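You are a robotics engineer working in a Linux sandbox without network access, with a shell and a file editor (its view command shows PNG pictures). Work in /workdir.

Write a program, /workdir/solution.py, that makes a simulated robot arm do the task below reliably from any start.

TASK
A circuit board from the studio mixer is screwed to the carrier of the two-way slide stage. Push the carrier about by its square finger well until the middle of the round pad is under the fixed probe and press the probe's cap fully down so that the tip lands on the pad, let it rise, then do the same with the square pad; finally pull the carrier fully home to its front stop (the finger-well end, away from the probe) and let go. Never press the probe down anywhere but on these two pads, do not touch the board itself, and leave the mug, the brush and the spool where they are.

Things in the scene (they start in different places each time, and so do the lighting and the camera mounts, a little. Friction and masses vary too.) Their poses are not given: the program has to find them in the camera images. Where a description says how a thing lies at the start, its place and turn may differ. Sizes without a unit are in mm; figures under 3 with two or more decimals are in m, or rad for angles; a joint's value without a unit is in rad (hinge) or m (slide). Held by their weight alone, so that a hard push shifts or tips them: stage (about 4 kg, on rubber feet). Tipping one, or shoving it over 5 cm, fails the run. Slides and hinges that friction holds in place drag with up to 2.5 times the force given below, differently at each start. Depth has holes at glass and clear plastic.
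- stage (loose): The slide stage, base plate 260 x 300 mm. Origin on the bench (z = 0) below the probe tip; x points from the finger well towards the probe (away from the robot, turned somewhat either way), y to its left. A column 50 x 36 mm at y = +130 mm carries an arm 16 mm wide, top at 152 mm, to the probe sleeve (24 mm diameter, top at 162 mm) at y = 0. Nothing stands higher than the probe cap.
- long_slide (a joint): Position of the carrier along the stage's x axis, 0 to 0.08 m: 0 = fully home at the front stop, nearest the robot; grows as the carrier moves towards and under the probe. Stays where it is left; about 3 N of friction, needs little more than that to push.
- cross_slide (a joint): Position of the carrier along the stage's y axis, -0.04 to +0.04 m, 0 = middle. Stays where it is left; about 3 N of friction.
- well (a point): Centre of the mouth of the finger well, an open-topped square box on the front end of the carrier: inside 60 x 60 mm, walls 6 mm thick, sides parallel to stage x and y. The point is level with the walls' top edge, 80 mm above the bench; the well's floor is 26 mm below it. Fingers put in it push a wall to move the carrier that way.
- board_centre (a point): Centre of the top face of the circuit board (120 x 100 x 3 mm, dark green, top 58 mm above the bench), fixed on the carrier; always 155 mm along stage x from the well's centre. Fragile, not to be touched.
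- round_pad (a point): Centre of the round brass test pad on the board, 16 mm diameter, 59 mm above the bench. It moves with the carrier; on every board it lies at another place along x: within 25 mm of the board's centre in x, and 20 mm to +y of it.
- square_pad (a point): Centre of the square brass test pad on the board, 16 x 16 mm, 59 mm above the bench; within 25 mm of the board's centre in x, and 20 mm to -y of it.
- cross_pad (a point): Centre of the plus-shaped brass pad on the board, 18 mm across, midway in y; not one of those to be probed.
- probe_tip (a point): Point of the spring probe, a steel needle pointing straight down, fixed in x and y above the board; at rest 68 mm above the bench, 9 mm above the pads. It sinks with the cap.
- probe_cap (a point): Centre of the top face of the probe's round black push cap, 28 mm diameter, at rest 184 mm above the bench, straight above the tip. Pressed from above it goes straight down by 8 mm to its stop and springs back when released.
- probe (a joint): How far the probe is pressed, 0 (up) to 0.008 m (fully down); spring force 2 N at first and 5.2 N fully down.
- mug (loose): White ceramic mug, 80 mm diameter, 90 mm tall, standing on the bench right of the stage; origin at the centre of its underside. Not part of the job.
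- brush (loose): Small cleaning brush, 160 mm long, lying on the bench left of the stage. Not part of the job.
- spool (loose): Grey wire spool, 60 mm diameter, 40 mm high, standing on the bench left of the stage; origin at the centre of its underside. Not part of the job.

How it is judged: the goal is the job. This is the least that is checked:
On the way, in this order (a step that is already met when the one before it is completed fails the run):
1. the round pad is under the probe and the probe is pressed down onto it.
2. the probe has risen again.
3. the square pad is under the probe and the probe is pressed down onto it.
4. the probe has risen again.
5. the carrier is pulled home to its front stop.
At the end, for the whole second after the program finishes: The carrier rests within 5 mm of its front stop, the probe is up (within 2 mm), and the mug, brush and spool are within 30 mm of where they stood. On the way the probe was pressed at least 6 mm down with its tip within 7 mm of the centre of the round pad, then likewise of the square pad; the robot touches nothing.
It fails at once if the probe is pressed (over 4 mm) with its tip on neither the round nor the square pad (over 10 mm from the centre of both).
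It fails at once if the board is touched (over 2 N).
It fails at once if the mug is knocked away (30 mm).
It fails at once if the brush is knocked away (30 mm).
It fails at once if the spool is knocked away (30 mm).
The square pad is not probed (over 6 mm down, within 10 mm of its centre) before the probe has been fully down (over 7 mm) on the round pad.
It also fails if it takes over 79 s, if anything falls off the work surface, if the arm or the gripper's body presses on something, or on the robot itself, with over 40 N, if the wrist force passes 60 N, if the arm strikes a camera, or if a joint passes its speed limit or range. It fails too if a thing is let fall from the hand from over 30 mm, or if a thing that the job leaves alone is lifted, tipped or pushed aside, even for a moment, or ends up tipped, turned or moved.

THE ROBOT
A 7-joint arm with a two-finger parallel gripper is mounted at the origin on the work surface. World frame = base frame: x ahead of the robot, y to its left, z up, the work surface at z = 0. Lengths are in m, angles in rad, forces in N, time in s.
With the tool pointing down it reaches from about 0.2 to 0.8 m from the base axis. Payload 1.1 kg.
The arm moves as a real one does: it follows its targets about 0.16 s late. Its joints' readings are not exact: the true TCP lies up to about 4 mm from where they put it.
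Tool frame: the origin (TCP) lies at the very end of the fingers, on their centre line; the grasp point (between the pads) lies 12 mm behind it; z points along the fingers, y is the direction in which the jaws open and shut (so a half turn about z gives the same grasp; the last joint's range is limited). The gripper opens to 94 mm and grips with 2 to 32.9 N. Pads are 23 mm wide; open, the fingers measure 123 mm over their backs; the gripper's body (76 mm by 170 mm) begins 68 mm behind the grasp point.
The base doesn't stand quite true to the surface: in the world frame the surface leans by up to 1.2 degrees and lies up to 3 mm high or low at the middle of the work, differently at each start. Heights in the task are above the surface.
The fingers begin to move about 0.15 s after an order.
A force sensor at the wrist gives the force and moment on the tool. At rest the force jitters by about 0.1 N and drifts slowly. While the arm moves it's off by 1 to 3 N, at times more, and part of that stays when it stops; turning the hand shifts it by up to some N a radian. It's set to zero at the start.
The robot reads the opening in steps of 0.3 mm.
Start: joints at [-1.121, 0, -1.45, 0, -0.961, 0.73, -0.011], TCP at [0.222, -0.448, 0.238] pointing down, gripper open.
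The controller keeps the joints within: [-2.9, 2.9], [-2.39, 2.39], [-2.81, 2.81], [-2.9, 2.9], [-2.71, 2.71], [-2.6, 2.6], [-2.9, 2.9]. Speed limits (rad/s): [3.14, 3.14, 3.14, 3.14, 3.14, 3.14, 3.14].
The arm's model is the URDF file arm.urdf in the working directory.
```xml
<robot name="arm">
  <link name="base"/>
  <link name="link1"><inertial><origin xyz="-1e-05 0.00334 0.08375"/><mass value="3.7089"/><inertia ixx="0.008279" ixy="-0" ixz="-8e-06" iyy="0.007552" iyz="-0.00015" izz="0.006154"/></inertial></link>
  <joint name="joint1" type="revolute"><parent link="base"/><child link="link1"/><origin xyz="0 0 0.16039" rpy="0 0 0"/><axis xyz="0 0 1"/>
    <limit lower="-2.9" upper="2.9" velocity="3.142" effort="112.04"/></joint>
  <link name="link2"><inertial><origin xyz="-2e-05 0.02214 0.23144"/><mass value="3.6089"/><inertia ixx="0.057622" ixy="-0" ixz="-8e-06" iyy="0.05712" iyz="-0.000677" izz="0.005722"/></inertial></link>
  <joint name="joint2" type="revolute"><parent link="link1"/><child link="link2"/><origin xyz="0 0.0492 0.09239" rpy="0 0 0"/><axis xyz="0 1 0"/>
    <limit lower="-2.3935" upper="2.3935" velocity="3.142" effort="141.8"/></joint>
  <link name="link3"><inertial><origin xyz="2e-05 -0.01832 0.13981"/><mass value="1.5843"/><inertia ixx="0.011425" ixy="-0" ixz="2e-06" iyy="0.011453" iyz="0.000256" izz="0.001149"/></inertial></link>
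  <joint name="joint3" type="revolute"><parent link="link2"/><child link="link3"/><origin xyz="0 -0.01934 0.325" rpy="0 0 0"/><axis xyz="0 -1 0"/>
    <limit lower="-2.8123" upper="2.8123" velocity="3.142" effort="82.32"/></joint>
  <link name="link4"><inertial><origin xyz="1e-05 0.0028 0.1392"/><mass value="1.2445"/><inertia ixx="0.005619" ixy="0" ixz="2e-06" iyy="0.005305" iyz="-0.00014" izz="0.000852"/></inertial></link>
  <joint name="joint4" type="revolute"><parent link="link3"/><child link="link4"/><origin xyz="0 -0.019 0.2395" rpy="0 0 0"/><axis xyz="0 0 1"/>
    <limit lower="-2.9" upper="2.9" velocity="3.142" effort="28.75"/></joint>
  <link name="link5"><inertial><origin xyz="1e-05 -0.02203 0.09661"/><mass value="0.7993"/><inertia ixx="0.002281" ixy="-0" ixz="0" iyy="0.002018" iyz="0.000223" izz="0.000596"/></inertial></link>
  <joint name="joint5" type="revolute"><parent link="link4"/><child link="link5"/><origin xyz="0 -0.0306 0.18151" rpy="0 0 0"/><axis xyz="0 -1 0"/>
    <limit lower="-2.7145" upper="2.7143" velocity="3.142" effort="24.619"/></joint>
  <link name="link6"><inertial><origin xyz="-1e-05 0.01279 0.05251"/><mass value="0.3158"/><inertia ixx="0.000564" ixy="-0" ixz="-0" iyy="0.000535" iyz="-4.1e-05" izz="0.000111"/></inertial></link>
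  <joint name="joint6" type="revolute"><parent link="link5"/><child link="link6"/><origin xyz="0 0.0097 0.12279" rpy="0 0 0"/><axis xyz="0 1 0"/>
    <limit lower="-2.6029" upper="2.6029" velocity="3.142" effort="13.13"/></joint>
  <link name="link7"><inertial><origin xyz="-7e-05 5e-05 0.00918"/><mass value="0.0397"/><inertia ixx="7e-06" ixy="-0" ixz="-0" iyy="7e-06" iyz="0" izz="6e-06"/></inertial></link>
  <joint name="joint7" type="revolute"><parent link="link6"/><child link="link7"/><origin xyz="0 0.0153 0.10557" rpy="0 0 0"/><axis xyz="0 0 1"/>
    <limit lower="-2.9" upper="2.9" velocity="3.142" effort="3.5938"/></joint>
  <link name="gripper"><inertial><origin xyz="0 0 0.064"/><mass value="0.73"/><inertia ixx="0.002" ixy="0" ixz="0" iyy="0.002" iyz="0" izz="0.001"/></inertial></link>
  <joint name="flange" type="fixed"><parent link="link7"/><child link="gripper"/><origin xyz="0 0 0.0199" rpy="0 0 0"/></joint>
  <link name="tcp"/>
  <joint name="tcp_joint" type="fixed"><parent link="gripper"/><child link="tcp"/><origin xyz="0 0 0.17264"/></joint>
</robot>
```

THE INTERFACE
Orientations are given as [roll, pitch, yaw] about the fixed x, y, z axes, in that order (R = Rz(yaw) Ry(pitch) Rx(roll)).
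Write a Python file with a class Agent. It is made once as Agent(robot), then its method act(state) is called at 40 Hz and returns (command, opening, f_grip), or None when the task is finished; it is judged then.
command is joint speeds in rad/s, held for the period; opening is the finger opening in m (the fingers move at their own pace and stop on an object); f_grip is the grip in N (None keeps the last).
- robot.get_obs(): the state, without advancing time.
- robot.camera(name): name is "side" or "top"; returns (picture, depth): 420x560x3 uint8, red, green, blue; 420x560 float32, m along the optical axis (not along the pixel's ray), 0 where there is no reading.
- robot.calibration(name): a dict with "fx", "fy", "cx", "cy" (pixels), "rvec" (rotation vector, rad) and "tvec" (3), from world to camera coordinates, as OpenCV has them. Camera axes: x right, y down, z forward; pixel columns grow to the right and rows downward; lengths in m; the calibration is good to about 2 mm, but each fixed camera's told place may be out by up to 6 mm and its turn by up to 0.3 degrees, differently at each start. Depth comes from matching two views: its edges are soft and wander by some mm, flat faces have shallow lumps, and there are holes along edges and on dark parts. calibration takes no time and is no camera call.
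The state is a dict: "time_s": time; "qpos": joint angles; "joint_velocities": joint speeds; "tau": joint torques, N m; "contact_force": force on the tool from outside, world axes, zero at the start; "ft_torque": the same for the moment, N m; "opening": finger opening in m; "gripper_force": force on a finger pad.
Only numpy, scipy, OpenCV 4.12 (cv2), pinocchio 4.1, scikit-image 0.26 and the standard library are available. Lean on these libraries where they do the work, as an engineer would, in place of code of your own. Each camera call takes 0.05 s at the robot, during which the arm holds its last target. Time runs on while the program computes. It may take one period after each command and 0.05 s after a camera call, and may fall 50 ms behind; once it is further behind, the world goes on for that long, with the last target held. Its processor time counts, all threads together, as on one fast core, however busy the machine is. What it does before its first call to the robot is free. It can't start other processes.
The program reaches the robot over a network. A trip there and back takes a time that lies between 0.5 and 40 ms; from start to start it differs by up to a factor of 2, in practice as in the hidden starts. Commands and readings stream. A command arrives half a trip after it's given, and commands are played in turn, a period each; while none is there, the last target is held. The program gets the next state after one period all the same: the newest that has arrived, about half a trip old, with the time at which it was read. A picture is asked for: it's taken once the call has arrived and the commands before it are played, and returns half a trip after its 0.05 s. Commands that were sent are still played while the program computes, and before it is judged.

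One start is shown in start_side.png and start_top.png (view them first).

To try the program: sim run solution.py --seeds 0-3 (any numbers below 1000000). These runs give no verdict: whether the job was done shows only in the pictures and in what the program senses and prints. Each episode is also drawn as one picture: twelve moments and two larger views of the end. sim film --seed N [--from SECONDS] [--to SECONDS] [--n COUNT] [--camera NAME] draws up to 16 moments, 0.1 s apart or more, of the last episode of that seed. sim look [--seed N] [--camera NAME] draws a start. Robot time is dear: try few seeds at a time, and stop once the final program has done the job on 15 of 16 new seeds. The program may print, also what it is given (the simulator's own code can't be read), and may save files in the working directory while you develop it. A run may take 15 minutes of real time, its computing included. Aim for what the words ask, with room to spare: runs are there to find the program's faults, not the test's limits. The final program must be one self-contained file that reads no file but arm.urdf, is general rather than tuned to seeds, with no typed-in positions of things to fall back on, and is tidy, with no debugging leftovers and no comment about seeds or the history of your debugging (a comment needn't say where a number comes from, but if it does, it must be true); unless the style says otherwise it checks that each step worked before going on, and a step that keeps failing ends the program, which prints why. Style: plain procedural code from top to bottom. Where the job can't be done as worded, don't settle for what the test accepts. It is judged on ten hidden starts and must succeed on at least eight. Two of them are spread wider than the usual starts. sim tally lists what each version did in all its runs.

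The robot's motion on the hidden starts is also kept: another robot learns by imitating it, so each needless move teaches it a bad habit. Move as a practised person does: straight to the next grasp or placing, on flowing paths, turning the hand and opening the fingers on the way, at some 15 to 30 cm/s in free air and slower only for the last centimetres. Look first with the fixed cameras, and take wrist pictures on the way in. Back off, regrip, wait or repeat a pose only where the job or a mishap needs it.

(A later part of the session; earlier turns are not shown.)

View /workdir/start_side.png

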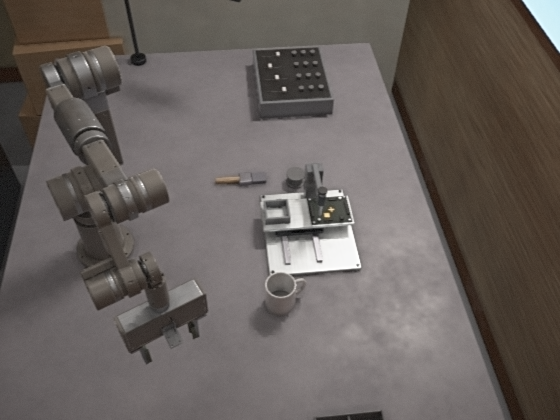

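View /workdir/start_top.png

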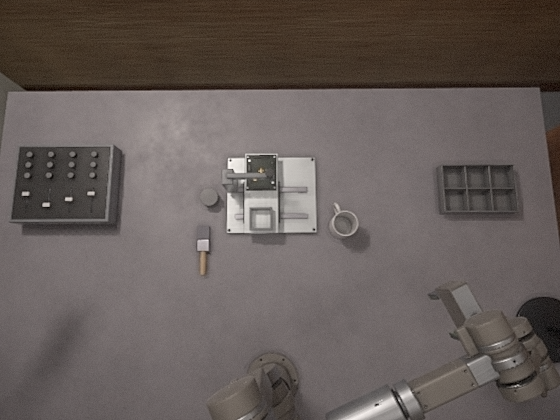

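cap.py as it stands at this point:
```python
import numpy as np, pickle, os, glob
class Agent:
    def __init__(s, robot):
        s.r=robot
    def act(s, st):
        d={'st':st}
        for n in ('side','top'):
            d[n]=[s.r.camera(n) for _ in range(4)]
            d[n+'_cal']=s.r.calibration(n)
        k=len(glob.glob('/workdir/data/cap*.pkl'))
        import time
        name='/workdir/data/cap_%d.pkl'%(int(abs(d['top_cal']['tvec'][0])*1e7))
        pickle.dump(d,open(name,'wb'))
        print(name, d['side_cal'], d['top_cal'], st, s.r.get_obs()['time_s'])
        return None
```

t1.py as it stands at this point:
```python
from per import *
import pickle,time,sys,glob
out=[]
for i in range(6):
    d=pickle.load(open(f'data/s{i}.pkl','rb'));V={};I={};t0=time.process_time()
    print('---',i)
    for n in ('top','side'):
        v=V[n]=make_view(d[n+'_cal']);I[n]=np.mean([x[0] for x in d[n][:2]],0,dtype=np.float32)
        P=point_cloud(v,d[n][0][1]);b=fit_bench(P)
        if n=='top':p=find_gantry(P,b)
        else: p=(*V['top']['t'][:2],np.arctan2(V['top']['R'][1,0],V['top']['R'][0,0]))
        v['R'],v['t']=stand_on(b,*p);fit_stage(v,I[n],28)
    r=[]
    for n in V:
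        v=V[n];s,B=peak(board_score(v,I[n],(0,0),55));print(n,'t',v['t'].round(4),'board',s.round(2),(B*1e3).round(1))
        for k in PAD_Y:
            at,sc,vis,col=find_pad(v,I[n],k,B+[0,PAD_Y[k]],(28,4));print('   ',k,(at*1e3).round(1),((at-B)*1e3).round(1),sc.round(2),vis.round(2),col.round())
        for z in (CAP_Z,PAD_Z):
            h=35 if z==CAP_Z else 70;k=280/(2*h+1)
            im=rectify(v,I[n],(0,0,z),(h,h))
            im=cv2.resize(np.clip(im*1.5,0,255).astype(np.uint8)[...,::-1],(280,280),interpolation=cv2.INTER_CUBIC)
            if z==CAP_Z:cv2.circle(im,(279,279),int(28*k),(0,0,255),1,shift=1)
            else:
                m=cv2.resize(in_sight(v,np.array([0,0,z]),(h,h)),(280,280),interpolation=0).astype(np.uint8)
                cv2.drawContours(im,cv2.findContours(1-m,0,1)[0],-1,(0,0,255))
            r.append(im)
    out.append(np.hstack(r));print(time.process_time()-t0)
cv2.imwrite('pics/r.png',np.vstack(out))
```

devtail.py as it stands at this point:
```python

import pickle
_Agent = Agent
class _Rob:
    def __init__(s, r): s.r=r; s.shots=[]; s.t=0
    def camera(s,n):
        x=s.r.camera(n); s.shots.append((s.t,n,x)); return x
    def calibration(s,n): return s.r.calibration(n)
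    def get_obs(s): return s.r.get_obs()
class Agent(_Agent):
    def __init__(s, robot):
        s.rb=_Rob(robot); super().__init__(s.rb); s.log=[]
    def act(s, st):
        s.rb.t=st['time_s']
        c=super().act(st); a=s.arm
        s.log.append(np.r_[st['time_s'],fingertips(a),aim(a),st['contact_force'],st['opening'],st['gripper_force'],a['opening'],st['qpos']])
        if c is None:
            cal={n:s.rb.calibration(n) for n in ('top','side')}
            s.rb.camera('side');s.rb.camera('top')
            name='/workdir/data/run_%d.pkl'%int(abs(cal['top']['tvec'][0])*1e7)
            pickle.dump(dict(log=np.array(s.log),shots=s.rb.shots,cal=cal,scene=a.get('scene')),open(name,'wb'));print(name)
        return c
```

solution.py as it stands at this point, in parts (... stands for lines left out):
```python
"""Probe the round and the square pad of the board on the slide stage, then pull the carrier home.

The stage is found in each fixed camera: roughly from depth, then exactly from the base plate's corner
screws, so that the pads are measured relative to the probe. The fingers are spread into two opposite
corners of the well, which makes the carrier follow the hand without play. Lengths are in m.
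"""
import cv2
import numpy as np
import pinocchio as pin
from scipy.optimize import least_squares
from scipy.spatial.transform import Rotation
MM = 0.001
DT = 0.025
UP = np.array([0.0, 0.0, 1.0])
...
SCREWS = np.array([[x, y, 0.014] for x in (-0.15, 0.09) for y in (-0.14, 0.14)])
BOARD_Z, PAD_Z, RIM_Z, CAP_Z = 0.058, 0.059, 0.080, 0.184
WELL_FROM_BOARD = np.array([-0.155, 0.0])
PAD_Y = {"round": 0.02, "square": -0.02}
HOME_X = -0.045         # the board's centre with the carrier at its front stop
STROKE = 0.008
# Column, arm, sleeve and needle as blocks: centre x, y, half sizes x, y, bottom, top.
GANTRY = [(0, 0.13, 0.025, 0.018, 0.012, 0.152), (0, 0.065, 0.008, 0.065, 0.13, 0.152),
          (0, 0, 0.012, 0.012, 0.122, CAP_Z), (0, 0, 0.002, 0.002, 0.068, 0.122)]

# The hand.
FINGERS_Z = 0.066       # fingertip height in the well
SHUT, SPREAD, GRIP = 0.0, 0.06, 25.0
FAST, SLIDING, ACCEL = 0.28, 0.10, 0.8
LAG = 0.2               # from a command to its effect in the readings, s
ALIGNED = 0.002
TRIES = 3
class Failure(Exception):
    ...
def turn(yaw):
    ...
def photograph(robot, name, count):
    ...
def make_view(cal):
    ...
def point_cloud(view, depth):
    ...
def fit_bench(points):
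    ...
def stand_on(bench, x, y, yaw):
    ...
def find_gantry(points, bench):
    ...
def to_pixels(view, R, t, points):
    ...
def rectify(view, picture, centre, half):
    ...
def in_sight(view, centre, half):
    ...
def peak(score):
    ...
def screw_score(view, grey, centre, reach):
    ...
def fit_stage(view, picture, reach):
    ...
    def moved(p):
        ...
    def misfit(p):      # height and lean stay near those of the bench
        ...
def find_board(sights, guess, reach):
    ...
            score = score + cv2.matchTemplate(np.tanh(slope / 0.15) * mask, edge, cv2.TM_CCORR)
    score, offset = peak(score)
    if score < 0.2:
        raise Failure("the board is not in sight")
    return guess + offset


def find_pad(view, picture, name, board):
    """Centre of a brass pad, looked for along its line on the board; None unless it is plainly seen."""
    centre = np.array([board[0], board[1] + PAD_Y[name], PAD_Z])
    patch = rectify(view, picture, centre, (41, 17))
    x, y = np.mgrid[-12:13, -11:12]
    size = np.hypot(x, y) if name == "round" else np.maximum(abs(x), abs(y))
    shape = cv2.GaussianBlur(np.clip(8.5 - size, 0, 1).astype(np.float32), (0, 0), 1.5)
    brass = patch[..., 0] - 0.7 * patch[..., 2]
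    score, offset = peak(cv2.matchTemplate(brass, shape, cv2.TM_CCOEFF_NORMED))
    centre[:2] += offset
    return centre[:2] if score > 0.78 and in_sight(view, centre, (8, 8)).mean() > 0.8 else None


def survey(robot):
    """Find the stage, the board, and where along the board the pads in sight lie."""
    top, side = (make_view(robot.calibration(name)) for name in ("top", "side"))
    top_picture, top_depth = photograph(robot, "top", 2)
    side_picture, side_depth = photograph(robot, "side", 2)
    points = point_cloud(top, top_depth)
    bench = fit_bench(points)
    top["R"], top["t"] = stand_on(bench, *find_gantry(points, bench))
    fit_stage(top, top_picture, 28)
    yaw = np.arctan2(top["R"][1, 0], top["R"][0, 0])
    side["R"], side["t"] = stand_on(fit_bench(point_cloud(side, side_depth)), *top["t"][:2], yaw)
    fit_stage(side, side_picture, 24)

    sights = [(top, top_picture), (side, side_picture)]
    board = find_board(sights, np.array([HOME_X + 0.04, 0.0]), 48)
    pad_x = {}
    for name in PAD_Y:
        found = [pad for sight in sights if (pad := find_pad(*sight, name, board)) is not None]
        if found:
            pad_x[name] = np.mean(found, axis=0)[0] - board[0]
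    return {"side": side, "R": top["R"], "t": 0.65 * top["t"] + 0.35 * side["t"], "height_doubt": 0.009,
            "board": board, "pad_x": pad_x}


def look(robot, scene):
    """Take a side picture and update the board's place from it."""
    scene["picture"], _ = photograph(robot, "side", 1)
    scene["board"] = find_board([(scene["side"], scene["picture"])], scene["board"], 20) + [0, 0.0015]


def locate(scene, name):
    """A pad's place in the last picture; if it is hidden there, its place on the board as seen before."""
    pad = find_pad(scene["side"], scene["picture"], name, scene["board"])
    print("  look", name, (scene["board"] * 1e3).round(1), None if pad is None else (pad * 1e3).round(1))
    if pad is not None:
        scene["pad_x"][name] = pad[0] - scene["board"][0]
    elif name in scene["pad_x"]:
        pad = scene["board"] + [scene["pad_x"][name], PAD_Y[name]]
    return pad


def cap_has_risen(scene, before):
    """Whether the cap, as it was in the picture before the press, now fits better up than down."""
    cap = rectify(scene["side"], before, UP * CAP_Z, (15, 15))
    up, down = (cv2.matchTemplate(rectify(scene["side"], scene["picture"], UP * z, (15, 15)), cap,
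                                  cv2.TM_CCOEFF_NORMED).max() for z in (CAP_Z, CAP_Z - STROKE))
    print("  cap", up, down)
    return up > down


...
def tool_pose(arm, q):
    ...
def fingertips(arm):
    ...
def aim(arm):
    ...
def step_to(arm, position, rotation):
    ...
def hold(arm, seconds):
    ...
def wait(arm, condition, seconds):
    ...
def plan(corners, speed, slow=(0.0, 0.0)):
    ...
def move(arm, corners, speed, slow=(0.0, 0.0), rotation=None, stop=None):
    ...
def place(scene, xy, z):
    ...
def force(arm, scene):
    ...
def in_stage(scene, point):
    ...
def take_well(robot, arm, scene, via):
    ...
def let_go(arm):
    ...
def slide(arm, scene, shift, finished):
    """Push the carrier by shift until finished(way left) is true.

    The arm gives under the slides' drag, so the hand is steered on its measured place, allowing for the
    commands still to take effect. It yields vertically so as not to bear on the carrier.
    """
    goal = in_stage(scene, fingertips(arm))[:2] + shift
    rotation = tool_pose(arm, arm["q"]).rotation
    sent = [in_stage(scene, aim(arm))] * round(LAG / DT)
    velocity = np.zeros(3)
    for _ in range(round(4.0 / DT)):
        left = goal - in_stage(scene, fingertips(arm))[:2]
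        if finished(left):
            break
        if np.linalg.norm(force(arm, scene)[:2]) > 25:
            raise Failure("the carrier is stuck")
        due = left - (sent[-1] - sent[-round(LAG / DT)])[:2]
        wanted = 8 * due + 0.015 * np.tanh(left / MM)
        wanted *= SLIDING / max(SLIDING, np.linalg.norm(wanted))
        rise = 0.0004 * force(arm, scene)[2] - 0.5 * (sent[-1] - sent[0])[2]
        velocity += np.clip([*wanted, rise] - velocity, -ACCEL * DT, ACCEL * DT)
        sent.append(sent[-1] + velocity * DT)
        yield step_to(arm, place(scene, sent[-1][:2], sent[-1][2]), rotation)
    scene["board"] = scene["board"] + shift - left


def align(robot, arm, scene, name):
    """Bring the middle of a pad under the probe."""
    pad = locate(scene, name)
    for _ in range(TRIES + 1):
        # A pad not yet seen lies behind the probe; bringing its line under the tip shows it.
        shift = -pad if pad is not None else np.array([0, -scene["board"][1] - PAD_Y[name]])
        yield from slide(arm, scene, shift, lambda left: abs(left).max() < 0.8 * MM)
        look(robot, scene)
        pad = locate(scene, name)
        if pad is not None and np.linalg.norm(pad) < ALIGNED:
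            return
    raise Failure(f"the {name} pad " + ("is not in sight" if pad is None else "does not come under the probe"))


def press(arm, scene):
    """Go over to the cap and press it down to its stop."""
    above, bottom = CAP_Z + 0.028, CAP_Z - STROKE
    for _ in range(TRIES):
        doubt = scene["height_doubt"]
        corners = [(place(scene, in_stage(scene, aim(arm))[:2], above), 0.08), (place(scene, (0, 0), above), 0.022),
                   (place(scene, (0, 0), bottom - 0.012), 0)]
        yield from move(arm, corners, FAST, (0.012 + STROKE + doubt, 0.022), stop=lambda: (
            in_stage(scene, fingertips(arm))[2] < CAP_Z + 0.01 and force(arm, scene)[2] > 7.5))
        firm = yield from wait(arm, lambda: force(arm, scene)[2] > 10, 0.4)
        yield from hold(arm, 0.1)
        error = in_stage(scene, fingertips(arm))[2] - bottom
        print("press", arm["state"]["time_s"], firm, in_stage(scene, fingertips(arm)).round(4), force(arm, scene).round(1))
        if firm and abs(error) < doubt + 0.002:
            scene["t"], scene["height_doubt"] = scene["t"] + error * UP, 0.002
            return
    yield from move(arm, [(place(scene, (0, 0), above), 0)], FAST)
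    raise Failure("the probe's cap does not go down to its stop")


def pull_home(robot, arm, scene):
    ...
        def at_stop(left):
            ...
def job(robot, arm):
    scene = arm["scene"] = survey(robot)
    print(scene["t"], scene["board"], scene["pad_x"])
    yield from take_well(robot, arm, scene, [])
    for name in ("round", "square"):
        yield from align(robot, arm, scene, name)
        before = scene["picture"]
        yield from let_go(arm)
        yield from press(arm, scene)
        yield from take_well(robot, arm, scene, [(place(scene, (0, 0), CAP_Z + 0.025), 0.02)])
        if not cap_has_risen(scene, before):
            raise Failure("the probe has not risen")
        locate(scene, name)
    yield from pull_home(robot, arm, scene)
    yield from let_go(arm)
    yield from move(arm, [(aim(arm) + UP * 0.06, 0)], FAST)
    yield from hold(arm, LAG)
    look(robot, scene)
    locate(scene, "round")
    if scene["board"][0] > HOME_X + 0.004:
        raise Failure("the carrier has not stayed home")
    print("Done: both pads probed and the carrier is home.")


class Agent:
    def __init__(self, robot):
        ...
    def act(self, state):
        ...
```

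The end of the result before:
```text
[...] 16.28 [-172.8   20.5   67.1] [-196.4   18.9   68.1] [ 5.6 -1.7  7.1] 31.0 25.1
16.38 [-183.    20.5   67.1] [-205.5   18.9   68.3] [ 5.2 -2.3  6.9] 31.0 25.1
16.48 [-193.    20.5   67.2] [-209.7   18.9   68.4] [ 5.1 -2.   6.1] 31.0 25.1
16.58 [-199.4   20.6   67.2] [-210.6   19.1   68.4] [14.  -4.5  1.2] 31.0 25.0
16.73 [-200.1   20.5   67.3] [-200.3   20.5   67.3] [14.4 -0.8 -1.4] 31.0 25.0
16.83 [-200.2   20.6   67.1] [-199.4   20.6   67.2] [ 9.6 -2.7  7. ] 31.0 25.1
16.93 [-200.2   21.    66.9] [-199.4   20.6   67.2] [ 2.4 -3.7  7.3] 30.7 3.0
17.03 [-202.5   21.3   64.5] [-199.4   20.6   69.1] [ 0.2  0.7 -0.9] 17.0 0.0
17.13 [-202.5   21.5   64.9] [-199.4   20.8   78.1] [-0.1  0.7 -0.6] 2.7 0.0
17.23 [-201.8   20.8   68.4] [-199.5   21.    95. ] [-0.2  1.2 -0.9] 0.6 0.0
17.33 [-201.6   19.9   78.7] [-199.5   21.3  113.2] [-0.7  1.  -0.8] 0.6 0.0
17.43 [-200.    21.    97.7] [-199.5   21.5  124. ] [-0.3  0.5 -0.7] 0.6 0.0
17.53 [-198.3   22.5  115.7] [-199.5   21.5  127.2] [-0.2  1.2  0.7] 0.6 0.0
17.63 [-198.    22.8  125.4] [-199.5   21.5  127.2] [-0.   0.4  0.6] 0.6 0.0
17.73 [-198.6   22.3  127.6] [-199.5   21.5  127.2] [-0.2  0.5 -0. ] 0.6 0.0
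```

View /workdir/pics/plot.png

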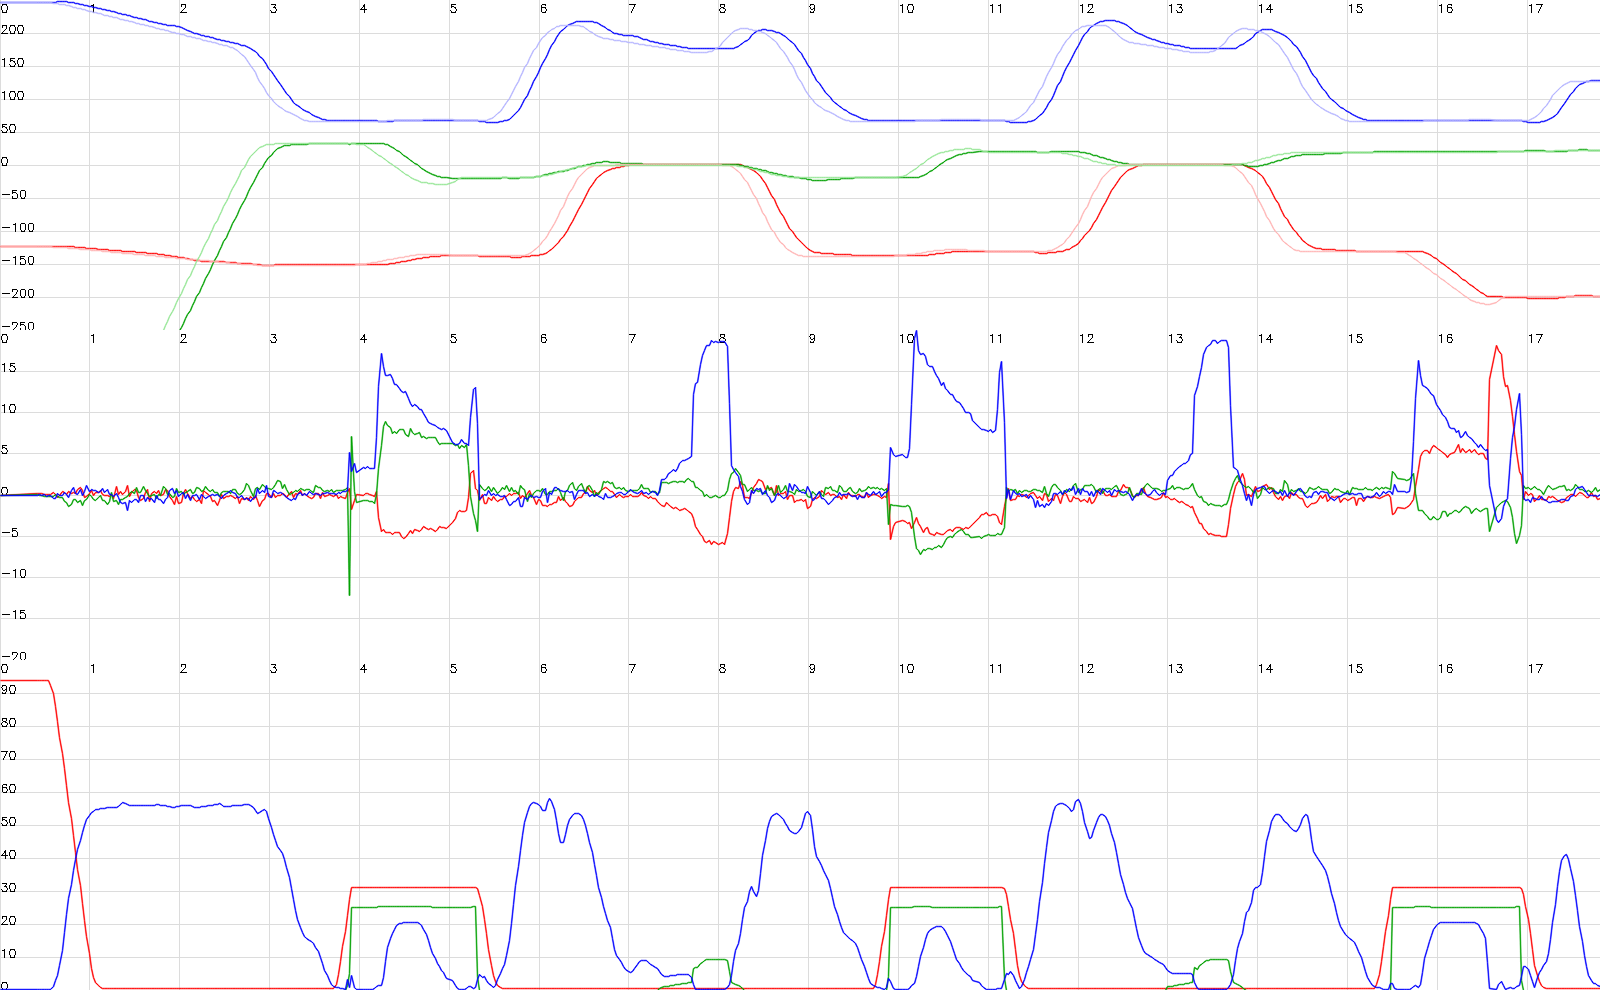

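```bash
cd /workdir; sed -i 's/range(4)/range(2)/; s/print(name.*/print(name)/' cap.py; sim run cap.py --seeds 10-33 | grep -c cap_
cat > t2.py <<'E'
import solution as S, pickle,glob,numpy as np,cv2,sys
class R:
    def __init__(s,d):s.d=d;s.k=0
    def calibration(s,n):return s.d[n+'_cal']
    def camera(s,n):s.k+=1;return s.d[n][s.k%2]
pk=S.peak;fb=S.find_board;fp=S.find_pad;fs=S.fit_stage;ls=S.least_squares
rec=[];msg=[];views=[]
def peak(x):r=pk(x);rec.append(r[0]);return r
def fit(v,p,r):
    t0=v['t'].copy();fs(v,p,r);msg.append('scr'+str(np.round(np.array(rec[-4:])*100).astype(int))+'d%d'%(1e3*np.linalg.norm(v['t']-t0)));views.append((v,p))
def board(*a):r=fb(*a);msg.append('B%.2f'%rec[-1]);return r
def pad(v,p,n,b):r=fp(v,p,n,b);msg.append('%s%.2f'%(n[0],rec[-1])+('--' if r is None else str(((r-b)*1e3).round(1))));return r
S.peak=peak;S.fit_stage=fit;S.find_board=board;S.find_pad=pad
T=[]
for i,f in enumerate(sorted(glob.glob('data/s?.pkl')+glob.glob('data/cap_*'))):
    msg.clear();views.clear()
    try:
        sc=S.survey(R(pickle.load(open(f,'rb'))))
        b=fb(views[1:],sc['board'],20)
        print(i,sc['t'].round(2),'%d'%np.degrees(np.arctan2(sc['R'][1,0],sc['R'][0,0])),((views[0][0]['t']-views[1][0]['t'])*1e3).round(),(sc['board']*1e3).round(),((b-sc['board'])*1e3).round(1),*msg)
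    except S.Failure as e:print(i,e,msg);continue
    T.append(np.hstack([np.clip(S.rectify(v,p,np.array([*sc['board'],.059]),(80,70)),0,255).astype(np.uint8)[...,::-1].copy() for v,p in views]));cv2.putText(T[-1],str(i),(0,12),0,.5,(0,0,255))
T+=[T[0]*0]*(-len(T)%5)
cv2.imwrite('pics/r.png',np.vstack([np.hstack(T[i:i+5]) for i in range(0,len(T),5)]))
E
python t2.py
```

View /workdir/pics/r.png

```text
24
0 [ 0.66 -0.12 -0.01] 0 [ -7.  -4. -11.] [-45.   7.] [ 0.  -0.7] scr[94 95 92 83]d5 scr[93 84 82 92]d8 B0.55 r0.98[25.3 19.5] r0.97[25. 19.] s0.98[ 14.7 -20.5] s0.97[ 14.1 -21. ]
1 [0.69 0.18 0.  ] 16 [11.  2.  3.] [-39.  35.] [ 0.1 -0.3] scr[94 96 96 87]d3 scr[95 65 86 68]d11 B0.56 r0.98[ 4.9 20.7] r0.97[ 4.6 20.7] s0.98[-25.2 -19. ] s0.94[-25.5 -18.8]
2 [ 0.61 -0.12 -0.  ] -9 [-2.  2. -9.] [17. 31.] [ 0.1 -0.6] scr[91 94 81 89]d7 scr[91 95 89 95]d4 B0.59 r0.81-- r0.52-- s0.95[-19.4 -20.7] s0.91--
3 [ 0.64  0.1  -0.  ] -29 [ 2. -1.  4.] [1. 5.] [ 0.5 -1.8] scr[94 84 94 86]d4 scr[93 94 94 94]d7 B0.59 r0.53-- r0.95[11.7 19.4] s0.96[ -7.6 -19.9] s0.93[ -7.4 -19.7]
4 [0.54 0.16 0.  ] -23 [  2.  -4. -12.] [33. 20.] [-0.  -2.5] scr[95 94 91 86]d7 scr[91 88 95 73]d5 B0.58 r0.96[ 6.6 19.9] r0.89[ 5.7 17.8] s0.96[  3.5 -19.5] s0.89[  3.3 -20.5]
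5 [ 0.61  0.13 -0.  ] -5 [ 0. -2.  8.] [ 2. 13.] [-0.2 -1.4] scr[94 84 81 92]d8 scr[96 83 91 92]d2 B0.58 r0.68-- r0.95[12.3 19.3] s0.96[  0.3 -20.2] s0.97[  1.1 -20.5]
6 [ 0.61 -0.09 -0.01] 2 [-6. -2. -9.] [20. 21.] [-0.1 -0.5] scr[95 93 84 94]d10 scr[97 95 87 96]d6 B0.61 r0.58-- r0.82-- s0.79-- s0.96[-16.5 -20.4]
7 [0.64 0.03 0.  ] 2 [ 8. -3. -0.] [29. 29.] [ 0.1 -1.7] scr[94 89 95 93]d3 scr[94 88 91 94]d8 B0.57 r0.98[-23.2  20.1] r0.87-- s0.74-- s0.93[-14.2 -19.9]
8 [ 0.56 -0.03  0.  ] -25 [10.  7.  6.] [ 6. 36.] [ 0.6 -1.1] scr[93 91 87 82]d9 scr[90 88 87 92]d12 B0.59 r0.93-- r0.91-- s0.96[-19.4 -18.4] s0.95[-19.  -19.9]
9 [ 0.66  0.19 -0.  ] -12 [ 2.  4. -6.] [-20.  26.] [ 0.  -3.6] scr[90 88 91 86]d6 scr[91 95 89 96]d5 B0.57 r0.98[13.8 19.7] r0.84-- s0.94[  1.6 -20.5] s0.89[  1.8 -22.6]
10 [ 0.58  0.2  -0.  ] 0 [11. -1. -3.] [-17.   8.] [ 0.4 -2.4] scr[81 93 93 85]d3 scr[87 95 85 96]d11 B0.62 r0.98[ 8.8 20.3] r0.92[ 8.3 18.8] s0.96[-19.  -20.4] s0.90[-18.8 -22.9]
11 [ 0.61 -0.05  0.  ] -25 [11. -2. -1.] [ 7. 31.] [ 0.2 -0.9] scr[91 88 93 91]d10 scr[92 89 97 89]d11 B0.69 r0.98[-14.3  19.9] r0.50-- s0.98[-13.2 -19.6] s0.92--
12 [ 0.65 -0.13  0.  ] -20 [-5. -2. -3.] [5. 0.] [ 0.1 -1.3] scr[94 90 93 84]d6 scr[91 94 90 97]d6 B0.65 r0.57-- r0.96[19.3 18.6] s0.96[ 17.5 -20.4] s0.95[ 18.2 -22.3]
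13 [ 0.66 -0.04 -0.  ] 6 [ 3. -3. -2.] [-8. 37.] [ 0.2 -1. ] scr[93 93 94 91]d7 scr[92 80 93 71]d7 B0.55 r0.97-- r0.94-- s0.97-- s0.86--
14 [ 0.67 -0.02  0.  ] 0 [-0.  9.  2.] [ 6. 20.] [ 0.3 -0.8] scr[85 91 88 91]d6 scr[90 86 86 93]d8 B0.67 r0.70-- r0.94-- s0.45-- s0.96[ 11.2 -20.8]
15 [ 0.64 -0.03 -0.  ] -20 [-6. -1. -7.] [-33.  34.] [-0.2 -1.6] scr[97 97 84 86]d7 scr[92 89 93 96]d6 B0.51 r0.97[-22.2  20. ] r0.97[-22.2  19.4] s0.97[-19.1 -19.4] s0.97[-19.1 -20.2]
16 [ 0.64 -0.04  0.  ] 15 [-2. -1.  5.] [-12.   2.] [-0.1 -1.2] scr[88 96 90 80]d5 scr[97 89 87 44]d8 B0.60 r0.98[-20.4  20.2] r0.95[-20.7  18.7] s0.85-- s0.97[ 23.8 -20.4]
17 [ 0.64 -0.05 -0.  ] -21 [  4. -10.  -7.] [-4.  5.] [ 0.3 -0.8] scr[94 82 88 85]d2 scr[95 92 94 95]d10 B0.56 r0.92-- r0.90[10.4 19.9] s0.96[ 15.9 -19.6] s0.97[ 16.5 -19.8]
18 [ 0.7  -0.03  0.  ] 25 [17.  2.  4.] [9. 1.] [-0.4 -1. ] scr[95 89 85 90]d3 scr[93 87 93 53]d17 B0.61 r0.97[-22.2  20.2] r0.95[-23.1  19.9] s0.97[-16.7 -19.8] s0.97[-16.7 -20.1]
19 [0.63 0.13 0.  ] 20 [-2.  3. -1.] [10. 35.] [-0.1  0.1] scr[92 95 92 88]d12 scr[95 72 80 44]d4 B0.63 r0.70-- r0.40-- s0.68-- s0.88[ 10.9 -19.1]
20 [ 0.66  0.02 -0.01] -20 [ 2. -4.  1.] [-35.   1.] [-0.1 -0.5] scr[96 95 91 89]d5 scr[34 66 95 68]d4 B0.64 r0.98[-5.3 21.1] r0.98[-4.9 21.3] s0.96[ -6.  -18.3] s0.97[ -5.9 -18.6]
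21 [0.71 0.01 0.  ] -19 [-2.  7.  2.] [-41.  11.] [-0.2 -1.2] scr[96 92 93 90]d6 scr[92 90 95 91]d7 B0.65 r0.97[19.7 19.7] r0.95[19.1 18.8] s0.98[ 23.2 -19.9] s0.96[ 22.  -19.9]
22 [0.66 0.04 0.  ] 17 [-4.  7. -2.] [-28.  14.] [-0.1 -0.7] scr[93 97 92 93]d1 scr[95 83 94 39]d8 B0.55 r0.96[-4.5 21.1] r0.97[-4.5 20.5] s0.96[  5.2 -18.8] s0.93[  4.6 -19.1]
23 [ 0.62 -0.13 -0.  ] -1 [-4. 14.  1.] [ 0. 21.] [ 0.5 -0.4] scr[94 91 89 93]d4 scr[94 56 87 64]d16 B0.61 r0.64-- r0.76-- s0.96[-21.9 -18.3] s0.96[-21.3 -19.3]
24 [ 0.59 -0.    0.  ] -15 [10.  1. -3.] [20. 33.] [ 0.  -1.2] scr[94 92 92 94]d6 scr[96 75 94 92]d11 B0.70 r0.54-- r0.93[ 4.3 19.3] s0.60-- s0.95[ 10.  -19.6]
25 [ 0.68  0.03 -0.01] 0 [-4. 13.  1.] [-20.  15.] [ 0.2 -2.3] scr[96 88 87 91]d4 scr[35 83 87 95]d13 B0.47 r0.97[15.1 20.6] r0.91[14.4 19.8] s0.96[ -5.6 -19. ] s0.91[ -6.  -18.6]
26 [ 0.64 -0.01 -0.  ] -32 [ 0. -6.  0.] [ 3. 27.] [ 0.6 -0.2] scr[96 98 95 96]d3 scr[85 20 91 69]d7 B0.64 r0.94[-16.4  20.9] r0.57-- s0.96[-22.8 -19.4] s0.96[-22.6 -18.9]
27 [ 0.63 -0.03 -0.  ] -10 [-2. -2.  7.] [-37.  16.] [-0.2 -0.9] scr[90 92 93 85]d5 scr[86 80 87 55]d3 B0.62 r0.97[-1.9 20.8] r0.97[-1.4 20.4] s0.97[-17.1 -18.1] s0.98[-16.9 -19.3]
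28 [ 0.6  0.  -0. ] -19 [ 2. -2. -5.] [ 3. 14.] [ 0.3 -0.5] scr[94 91 86 88]d6 scr[60 94 96 84]d2 B0.64 r0.63-- r0.91[15.2 18.7] s0.98[-16.8 -19.9] s0.96[-16.5 -20. ]
29 [0.62 0.2  0.  ] 17 [ 2. -3. -5.] [-40.  14.] [ 0.  -0.5] scr[94 95 88 93]d5 scr[92 71 89 55]d3 B0.60 r0.97[-5.9 20.9] r0.94[-6.9 20.6] s0.95[-23.4 -18.3] s0.95[-24.1 -17.8]
```

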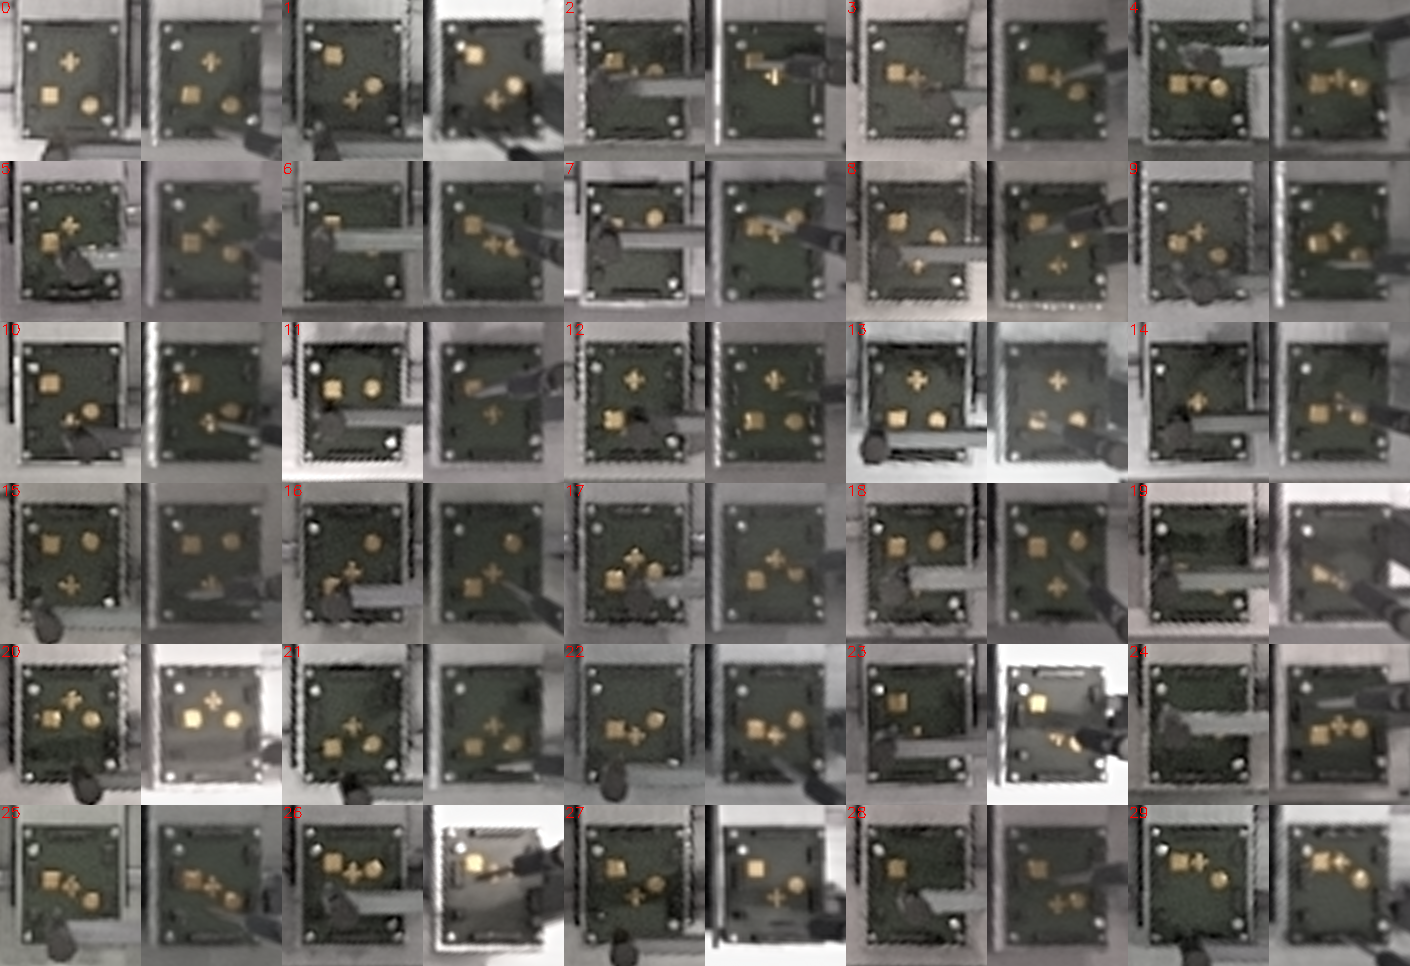

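```bash
cd /workdir; python - <<'E'
s=open('solution.py').read()
a=s.index('def find_pad(');b=s.index('def survey(')
s=s[:a]+'''def find_pad(view, picture, name, board):
    """Centre of a brass pad along its line on the board, and the share of it in sight (0 if not found)."""
    centre, half = np.array([board[0], board[1] + PAD_Y[name], PAD_Z]), (40, 16)
    patch, mask = rectify(view, picture, centre, half), in_sight(view, centre, half)
    brass = (patch[..., 0] - 0.7 * patch[..., 2]) * mask
    x, y = np.mgrid[-12:13, -11:12]
    size = np.hypot(x, y) if name == "round" else np.maximum(abs(x), abs(y))
    shape = cv2.GaussianBlur(np.clip(8.5 - size, 0, 1).astype(np.float32), (0, 0), 1.5)

    def mean(image, power):     # of image * shape ** power over the pixels in sight, at each place
        return cv2.matchTemplate(image, shape ** power, cv2.TM_CCORR) / count

    count = np.maximum(cv2.matchTemplate(mask, shape ** 0, cv2.TM_CCORR), 1)
    share = mean(mask, 1) * count / shape.sum()
    spread = (mean(brass ** 2, 0) - mean(brass, 0) ** 2 + 9) * (mean(mask, 2) - mean(mask, 1) ** 2)
    match = (mean(brass, 1) - mean(brass, 0) * mean(mask, 1)) / np.sqrt(np.maximum(spread, 1e-3))
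    match *= np.clip(share / 0.3, 0, 1)
    score, offset = peak(match)
    return centre[:2] + offset, share.flat[match.argmax()] if score > 0.78 else 0.0


def locate(scene, view, picture, name):
    """A pad's place: from this picture, or else from a better sight of it before; None if never seen."""
    pad, share = find_pad(view, picture, name, scene["board"])
    along, best_share = scene["pads"].get(name, (None, 0.25))
    if share > min(best_share, 0.85):
        scene["pads"][name] = pad[0] - scene["board"][0], share
        return pad
    return None if along is None else scene["board"] + [along, PAD_Y[name]]


'''+s[b:]
a=s.index('    pad_x = {}');b=s.index('def cap_has_risen')
s=s[:a]+'''    # The slanted view is the less sure across the stage, so it is made to agree about the board.
    side["t"] = side["t"] + side["R"] @ [*(find_board(sights[1:], board, 6) - board), 0]
    scene = {"side": side, "R": top["R"], "t": 0.65 * top["t"] + 0.35 * side["t"], "height_doubt": 0.009,
             "board": board, "pads": {}}
    for name in PAD_Y:
        for view, picture in sights:
            locate(scene, view, picture, name)
    return scene


def look(robot, scene):
    """Take a side picture and update the board's place from it."""
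    scene["picture"], _ = photograph(robot, "side", 1)
    scene["board"] = find_board([(scene["side"], scene["picture"])], scene["board"], 20)


'''+s[b:]
import re
s=re.sub(r'\n *print\("(  cap|  across|spread|press|home)".*','',s)
s=s.replace('''scene = arm["scene"] = survey(robot)
    print(scene["t"], scene["board"], scene["pad_x"])''','scene = survey(robot)')
s=s.replace('        locate(scene, name)\n','').replace('    locate(scene, "round")\n','')
s=s.replace('pad = locate(scene, name)','pad = locate(scene, scene["side"], scene["picture"], name)')
s=s.replace('(0, 0, 0.002, 0.002, 0.068, 0.122)','(0, 0, 0.003, 0.003, 0.068, 0.122)')
s=s.replace('bottom - 0.012), 0)]','bottom - 0.016), 0)]').replace('(0.012 + STROKE + doubt','(0.016 + STROKE + doubt').replace('doubt + 0.002:','doubt + 0.004:')
s=s.replace('0.015 * np.tanh','0.012 * np.tanh').replace('abs(left).max() < 0.8 * MM','abs(left).max() < MM')
s=s.replace('HOME_X + 0.04, 0.0]), 48','HOME_X + 0.04, 0.0]), 50')
s=s.replace('''The fingers are spread into two opposite
corners of the well, which''','''The fingers are spread against the
well's side walls, which''')
open('solution.py','w').write(s)

t=open('t2.py').read()
t=t.replace("('--' if r is None else str(((r-b)*1e3).round(1)))","'/%.1f'%r[1]+str(((r[0]-b)*1e3).round(1))").replace("print(i,sc['t'].round(2),'%d'%np.degrees(np.arctan2(sc['R'][1,0],sc['R'][0,0])),((views[0][0]['t']-views[1][0]['t'])*1e3).round(),(sc['board']*1e3).round(),((b-sc['board'])*1e3).round(1),*msg)","print(i,*msg[4:])")
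open('t2.py','w').write(t)
E
python t2.py
cat >> devtail.py <<'E'
_sv,_loc,_pr,_cr,_lk=survey,locate,press,cap_has_risen,look
_G={}
def survey(r):
    sc=_G['sc']=_sv(r);print('t',sc['t'].round(3),'yaw %.0f'%np.degrees(np.arctan2(sc['R'][1,0],sc['R'][0,0])),'board',(sc['board']*1e3).round(1));_G['t0']=sc['t'];return sc
def locate(sc,v,p,n):
    r=_loc(sc,v,p,n)
    if 'picture' in sc:print('  ',n,None if r is None else (r*1e3).round(1),'share %.2f'%find_pad(v,p,n,sc['board'])[1],end=';')
    return r
def press(a,sc):
    a['scene']=sc
    yield from _pr(a,sc);print(' pressed t=%.1f F=%.0f'%(a['state']['time_s'],force(a,sc)[2]),((sc['t']-_G['t0'])*1e3).round(1));_G['b']=sc['board']
def cap_has_risen(sc,b):
    print('   shift',((sc['board']-_G['b'])*1e3).round(1),end='');return _cr(sc,b)
E
sed -i "s/scene=a.get('scene')),open(name,'wb'));print(name)/scene=_G.get('sc')),open(name,'wb'));print(name,'end board',(_G['sc']['board']*1e3).round(1))/" devtail.py
```

```text
0 r0.97/1.0[25.3 19.5] r0.95/1.0[24.9 19.7] s0.97/1.0[ 14.7 -20.5] s0.95/1.0[ 14.  -20.4]
1 r0.97/1.0[ 4.9 20.7] r0.96/1.0[ 4.5 21. ] s0.97/1.0[-25.2 -19. ] s0.93/1.0[-25.7 -18.6]
2 r0.95/0.6[-8.8 20.5] r0.27/0.0[-21.9  25. ] s0.95/0.9[-19.3 -20.6] s0.90/0.6[-19.7 -21.7]
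3 r0.12/0.0[-23.1  24.1] r0.93/1.0[11.2 21.2] s0.95/1.0[ -7.6 -19.9] s0.92/1.0[ -7.9 -17.9]
4 r0.95/1.0[ 6.6 19.9] r0.87/1.0[ 5.7 20.3] s0.95/1.0[  3.5 -19.5] s0.88/1.0[  3.3 -18. ]
5 r0.73/0.0[ 9.  21.2] r0.93/0.9[12.1 20.7] s0.96/0.8[  0.4 -19.8] s0.94/1.0[  1.3 -19.1]
6 r0.89/0.3[ 8.4 19.8] r0.60/0.0[ 6.6 17.1] s0.95/0.4[-17.8 -20.3] s0.95/0.8[-16.4 -20. ]
7 r0.97/0.9[-23.5  20.1] r0.94/0.5[-24.2  20.2] s0.67/0.0[-19.1 -16.7] s0.90/0.9[-14.3 -18.4]
8 r0.98/0.6[-3.1 21. ] r0.91/0.8[-1.3 19.8] s0.95/1.0[-19.4 -18.4] s0.94/0.8[-19.2 -18.6]
9 r0.95/1.0[13.8 19.7] r0.89/0.6[14.6 21.3] s0.93/1.0[  1.6 -20.5] s0.87/1.0[  1.8 -19.1]
10 r0.97/1.0[ 8.8 20.3] r0.90/1.0[ 8.1 21.1] s0.95/1.0[-19.  -20.4] s0.89/1.0[-19.2 -20.5]
11 r0.97/1.0[-14.3  19.9] r0.12/0.0[17.1 25. ] s0.97/0.9[-13.3 -19.6] s0.94/0.6[-14.8 -19.6]
12 r0.18/0.0[ 3.9 21.9] r0.95/1.0[19.2 19.9] s0.96/1.0[ 17.4 -20.6] s0.94/1.0[ 18.1 -21. ]
13 r0.98/0.8[17.7 20.6] r0.97/0.5[17.8 20.9] s0.98/0.8[ 17.  -18.9] s0.93/0.4[ 18.4 -19.4]
14 r0.25/0.0[28.  20.4] r0.96/0.4[13.3 19. ] s0.14/0.0[-11.4 -25. ] s0.95/1.0[ 10.9 -20. ]
15 r0.96/1.0[-22.2  20. ] r0.93/1.0[-22.  21.] s0.96/1.0[-19.1 -19.5] s0.93/1.0[-18.9 -18.6]
16 r0.96/1.0[-20.4  20.2] r0.92/1.0[-20.7  20. ] s0.91/0.3[ 21.7 -21.4] s0.95/1.0[ 23.9 -19.2]
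17 r0.95/0.9[ 7.3 20.3] r0.92/0.8[ 9.8 20.9] s0.96/0.8[ 15.9 -19.5] s0.96/1.0[ 16.3 -18.9]
18 r0.95/1.0[-22.2  20.2] r0.93/1.0[-22.8  20.8] s0.96/1.0[-16.7 -19.8] s0.95/1.0[-16.3 -19.1]
19 r0.90/0.3[25.3 21.2] r0.32/0.0[ 3.3 25. ] s0.67/0.0[ -2.  -17.4] s0.92/0.6[  9.9 -18.4]
20 r0.97/1.0[-5.3 21.1] r0.97/1.0[-4.8 21.8] s0.95/1.0[ -6.  -18.3] s0.97/1.0[ -5.7 -18.1]
21 r0.96/1.0[19.7 19.7] r0.92/1.0[19.3 20. ] s0.97/1.0[ 23.2 -19.9] s0.94/1.0[ 22.2 -18.7]
22 r0.95/1.0[-4.6 21.1] r0.96/1.0[-4.4 21.2] s0.95/1.0[  5.1 -18.8] s0.92/1.0[  4.7 -18.4]
23 r0.22/0.0[-23.4  17.6] r0.58/0.0[26.4 23.3] s0.94/1.0[-21.9 -18.2] s0.96/1.0[-21.8 -18.9]
24 r0.80/0.3[ 9.3 20.8] r0.92/1.0[ 4.2 20.5] s0.16/0.0[ 18.2 -15. ] s0.93/1.0[  9.9 -18.5]
25 r0.95/1.0[15.1 20.6] r0.88/1.0[14.2 22.1] s0.95/1.0[ -5.6 -19. ] s0.89/1.0[ -6.1 -16.4]
26 r0.93/1.0[-16.4  20.9] r0.40/0.0[ 1.  22.2] s0.95/1.0[-22.8 -19.4] s0.96/1.0[-23.1 -18.6]
27 r0.95/1.0[-1.8 20.8] r0.96/1.0[-1.2 21.3] s0.96/1.0[-17.1 -18.1] s0.96/1.0[-16.7 -18.5]
28 r0.23/0.0[24.7 20.6] r0.88/1.0[14.9 19.3] s0.96/1.0[-16.8 -19.9] s0.93/1.0[-16.8 -19.5]
29 r0.96/1.0[-5.9 20.9] r0.93/1.0[-7.  21.2] s0.94/1.0[-23.4 -18.3] s0.93/1.0[-24.2 -17.3]
```

```bash
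cd /workdir; python - <<'E'
s=open('solution.py').read()
s=s.replace('''so it is made to agree about the board.
    side["t"] = side["t"] + side["R"] @''','''so it is drawn halfway to the board as both see it.
    side["t"] = side["t"] + 0.5 * side["R"] @''')
open('solution.py','w').write(s)
E
cat solution.py devtail.py > dev.py; sim run dev.py --seeds 100-104
```

```text
seed 100: ran (19.32 s, 0.16 s of it while the program computed)
  peaks (forces smoothed over 0.04 s; joint_speed as a share of its limit): {'wrist_N': 20.28, 'joint_speed': 0.29}
  printed:
    t [ 0.656  0.126 -0.006] yaw 1 board [31.9 21.6]
       round [44.9 34. ] share 1.00;   round [0.5 0.9] share 0.86; pressed t=7.9 F=17 [-0.2 11.4  3.9]
       shift [-1.5  0.8]   square [  5.3 -37.5] share 1.00;   square [-0.6 -1.5] share 0.95; pressed t=13.7 F=18 [-0.2 10.1  3.9]
       shift [-0.   0.3]Done: both pads probed and the carrier is home.
    /workdir/data/run_333218.pkl end board [-46.8  16. ]
seed 101: ran (19.17 s, 0.15 s of it while the program computed)
  peaks (forces smoothed over 0.04 s; joint_speed as a share of its limit): {'wrist_N': 21.3, 'joint_speed': 0.27}
  printed:
    t [ 0.622  0.083 -0.004] yaw 27 board [-20.4  33.4]
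       round [-2.7 49.6] share 1.00;   round [-0.2  1. ] share 0.86; pressed t=7.5 F=18 [-2.   4.   2.9]
       shift [ 0.3 -1.2]   square [-24.8 -39.5] share 1.00;   square [-1.1 -0.7] share 0.90; pressed t=13.3 F=18 [-2.1  4.   2.9]
       shift [ 1.6 -0.8]Done: both pads probed and the carrier is home.
    /workdir/data/run_101333.pkl end board [-48.4  16.9]
seed 102: ran (18.78 s, 0.16 s of it while the program computed)
  peaks (forces smoothed over 0.04 s; joint_speed as a share of its limit): {'wrist_N': 22.42, 'joint_speed': 0.25}
  printed:
    t [ 0.557 -0.08  -0.004] yaw -18 board [ 9.9 16.7]
       round [30.4 34.1] share 1.00;   round [0.4 2.2] share 0.83;   round [-1.  -0.8] share 0.86; pressed t=7.3 F=18 [0.9 2.6 1.8]
       shift [-0.2 -0.1]   square [-18.2 -39.3] share 1.00;   square [-0.4 -1.7] share 0.93; pressed t=13.1 F=15 [0.7 2.2 1.8]
       shift [0.9 0.5]Done: both pads probed and the carrier is home.
    /workdir/data/run_207842.pkl end board [-46.8  19.5]
seed 103: ran (18.17 s, 0.16 s of it while the program computed)
  peaks (forces smoothed over 0.04 s; joint_speed as a share of its limit): {'wrist_N': 19.06, 'joint_speed': 0.27}
  printed:
    t [ 0.625 -0.151 -0.004] yaw 5 board [23.1  4. ]
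       round [14.1 31.3] share 0.00;   round [-1.   1.5] share 0.81; pressed t=6.7 F=16 [ 0.7 -8.3  2.5]
       shift [-1.4 -1.1]   square [ 16.2 -39.1] share 1.00;   square [ 0.  -0.9] share 0.87; pressed t=12.5 F=17 [ 0.7 -8.6  2.5]
       shift [-0.2 -0.2]Done: both pads probed and the carrier is home.
    /workdir/data/run_133775.pkl end board [-46.6  17.8]
seed 104: ran (19.31 s, 0.13 s of it while the program computed)
  peaks (forces smoothed over 0.04 s; joint_speed as a share of its limit): {'wrist_N': 21.22, 'joint_speed': 0.26}
  printed:
    t [ 0.576  0.173 -0.004] yaw -5 board [-15.2  26.7]
       round [-3.7 44.2] share 0.64;   round [-0.8  1. ] share 0.86; pressed t=7.8 F=17 [0.3 4.4 4.7]
       shift [-0.   0.6]   square [-15.7 -36.4] share 1.00;   square [ 0.4 -1.7] share 0.96; pressed t=13.6 F=18 [0.3 3.3 4.7]
       shift [0.1 1.2]Done: both pads probed and the carrier is home.
    /workdir/data/run_337216.pkl end board [-47.   18.5]
seed 100 drawn, picture: /workdir/pics/film_37_100.png
seed 101 drawn, picture: /workdir/pics/film_37_101.png
seed 102 drawn, picture: /workdir/pics/film_37_102.png
seed 103 drawn, picture: /workdir/pics/film_37_103.png
seed 104 drawn, picture: /workdir/pics/film_37_104.png
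5 run
```

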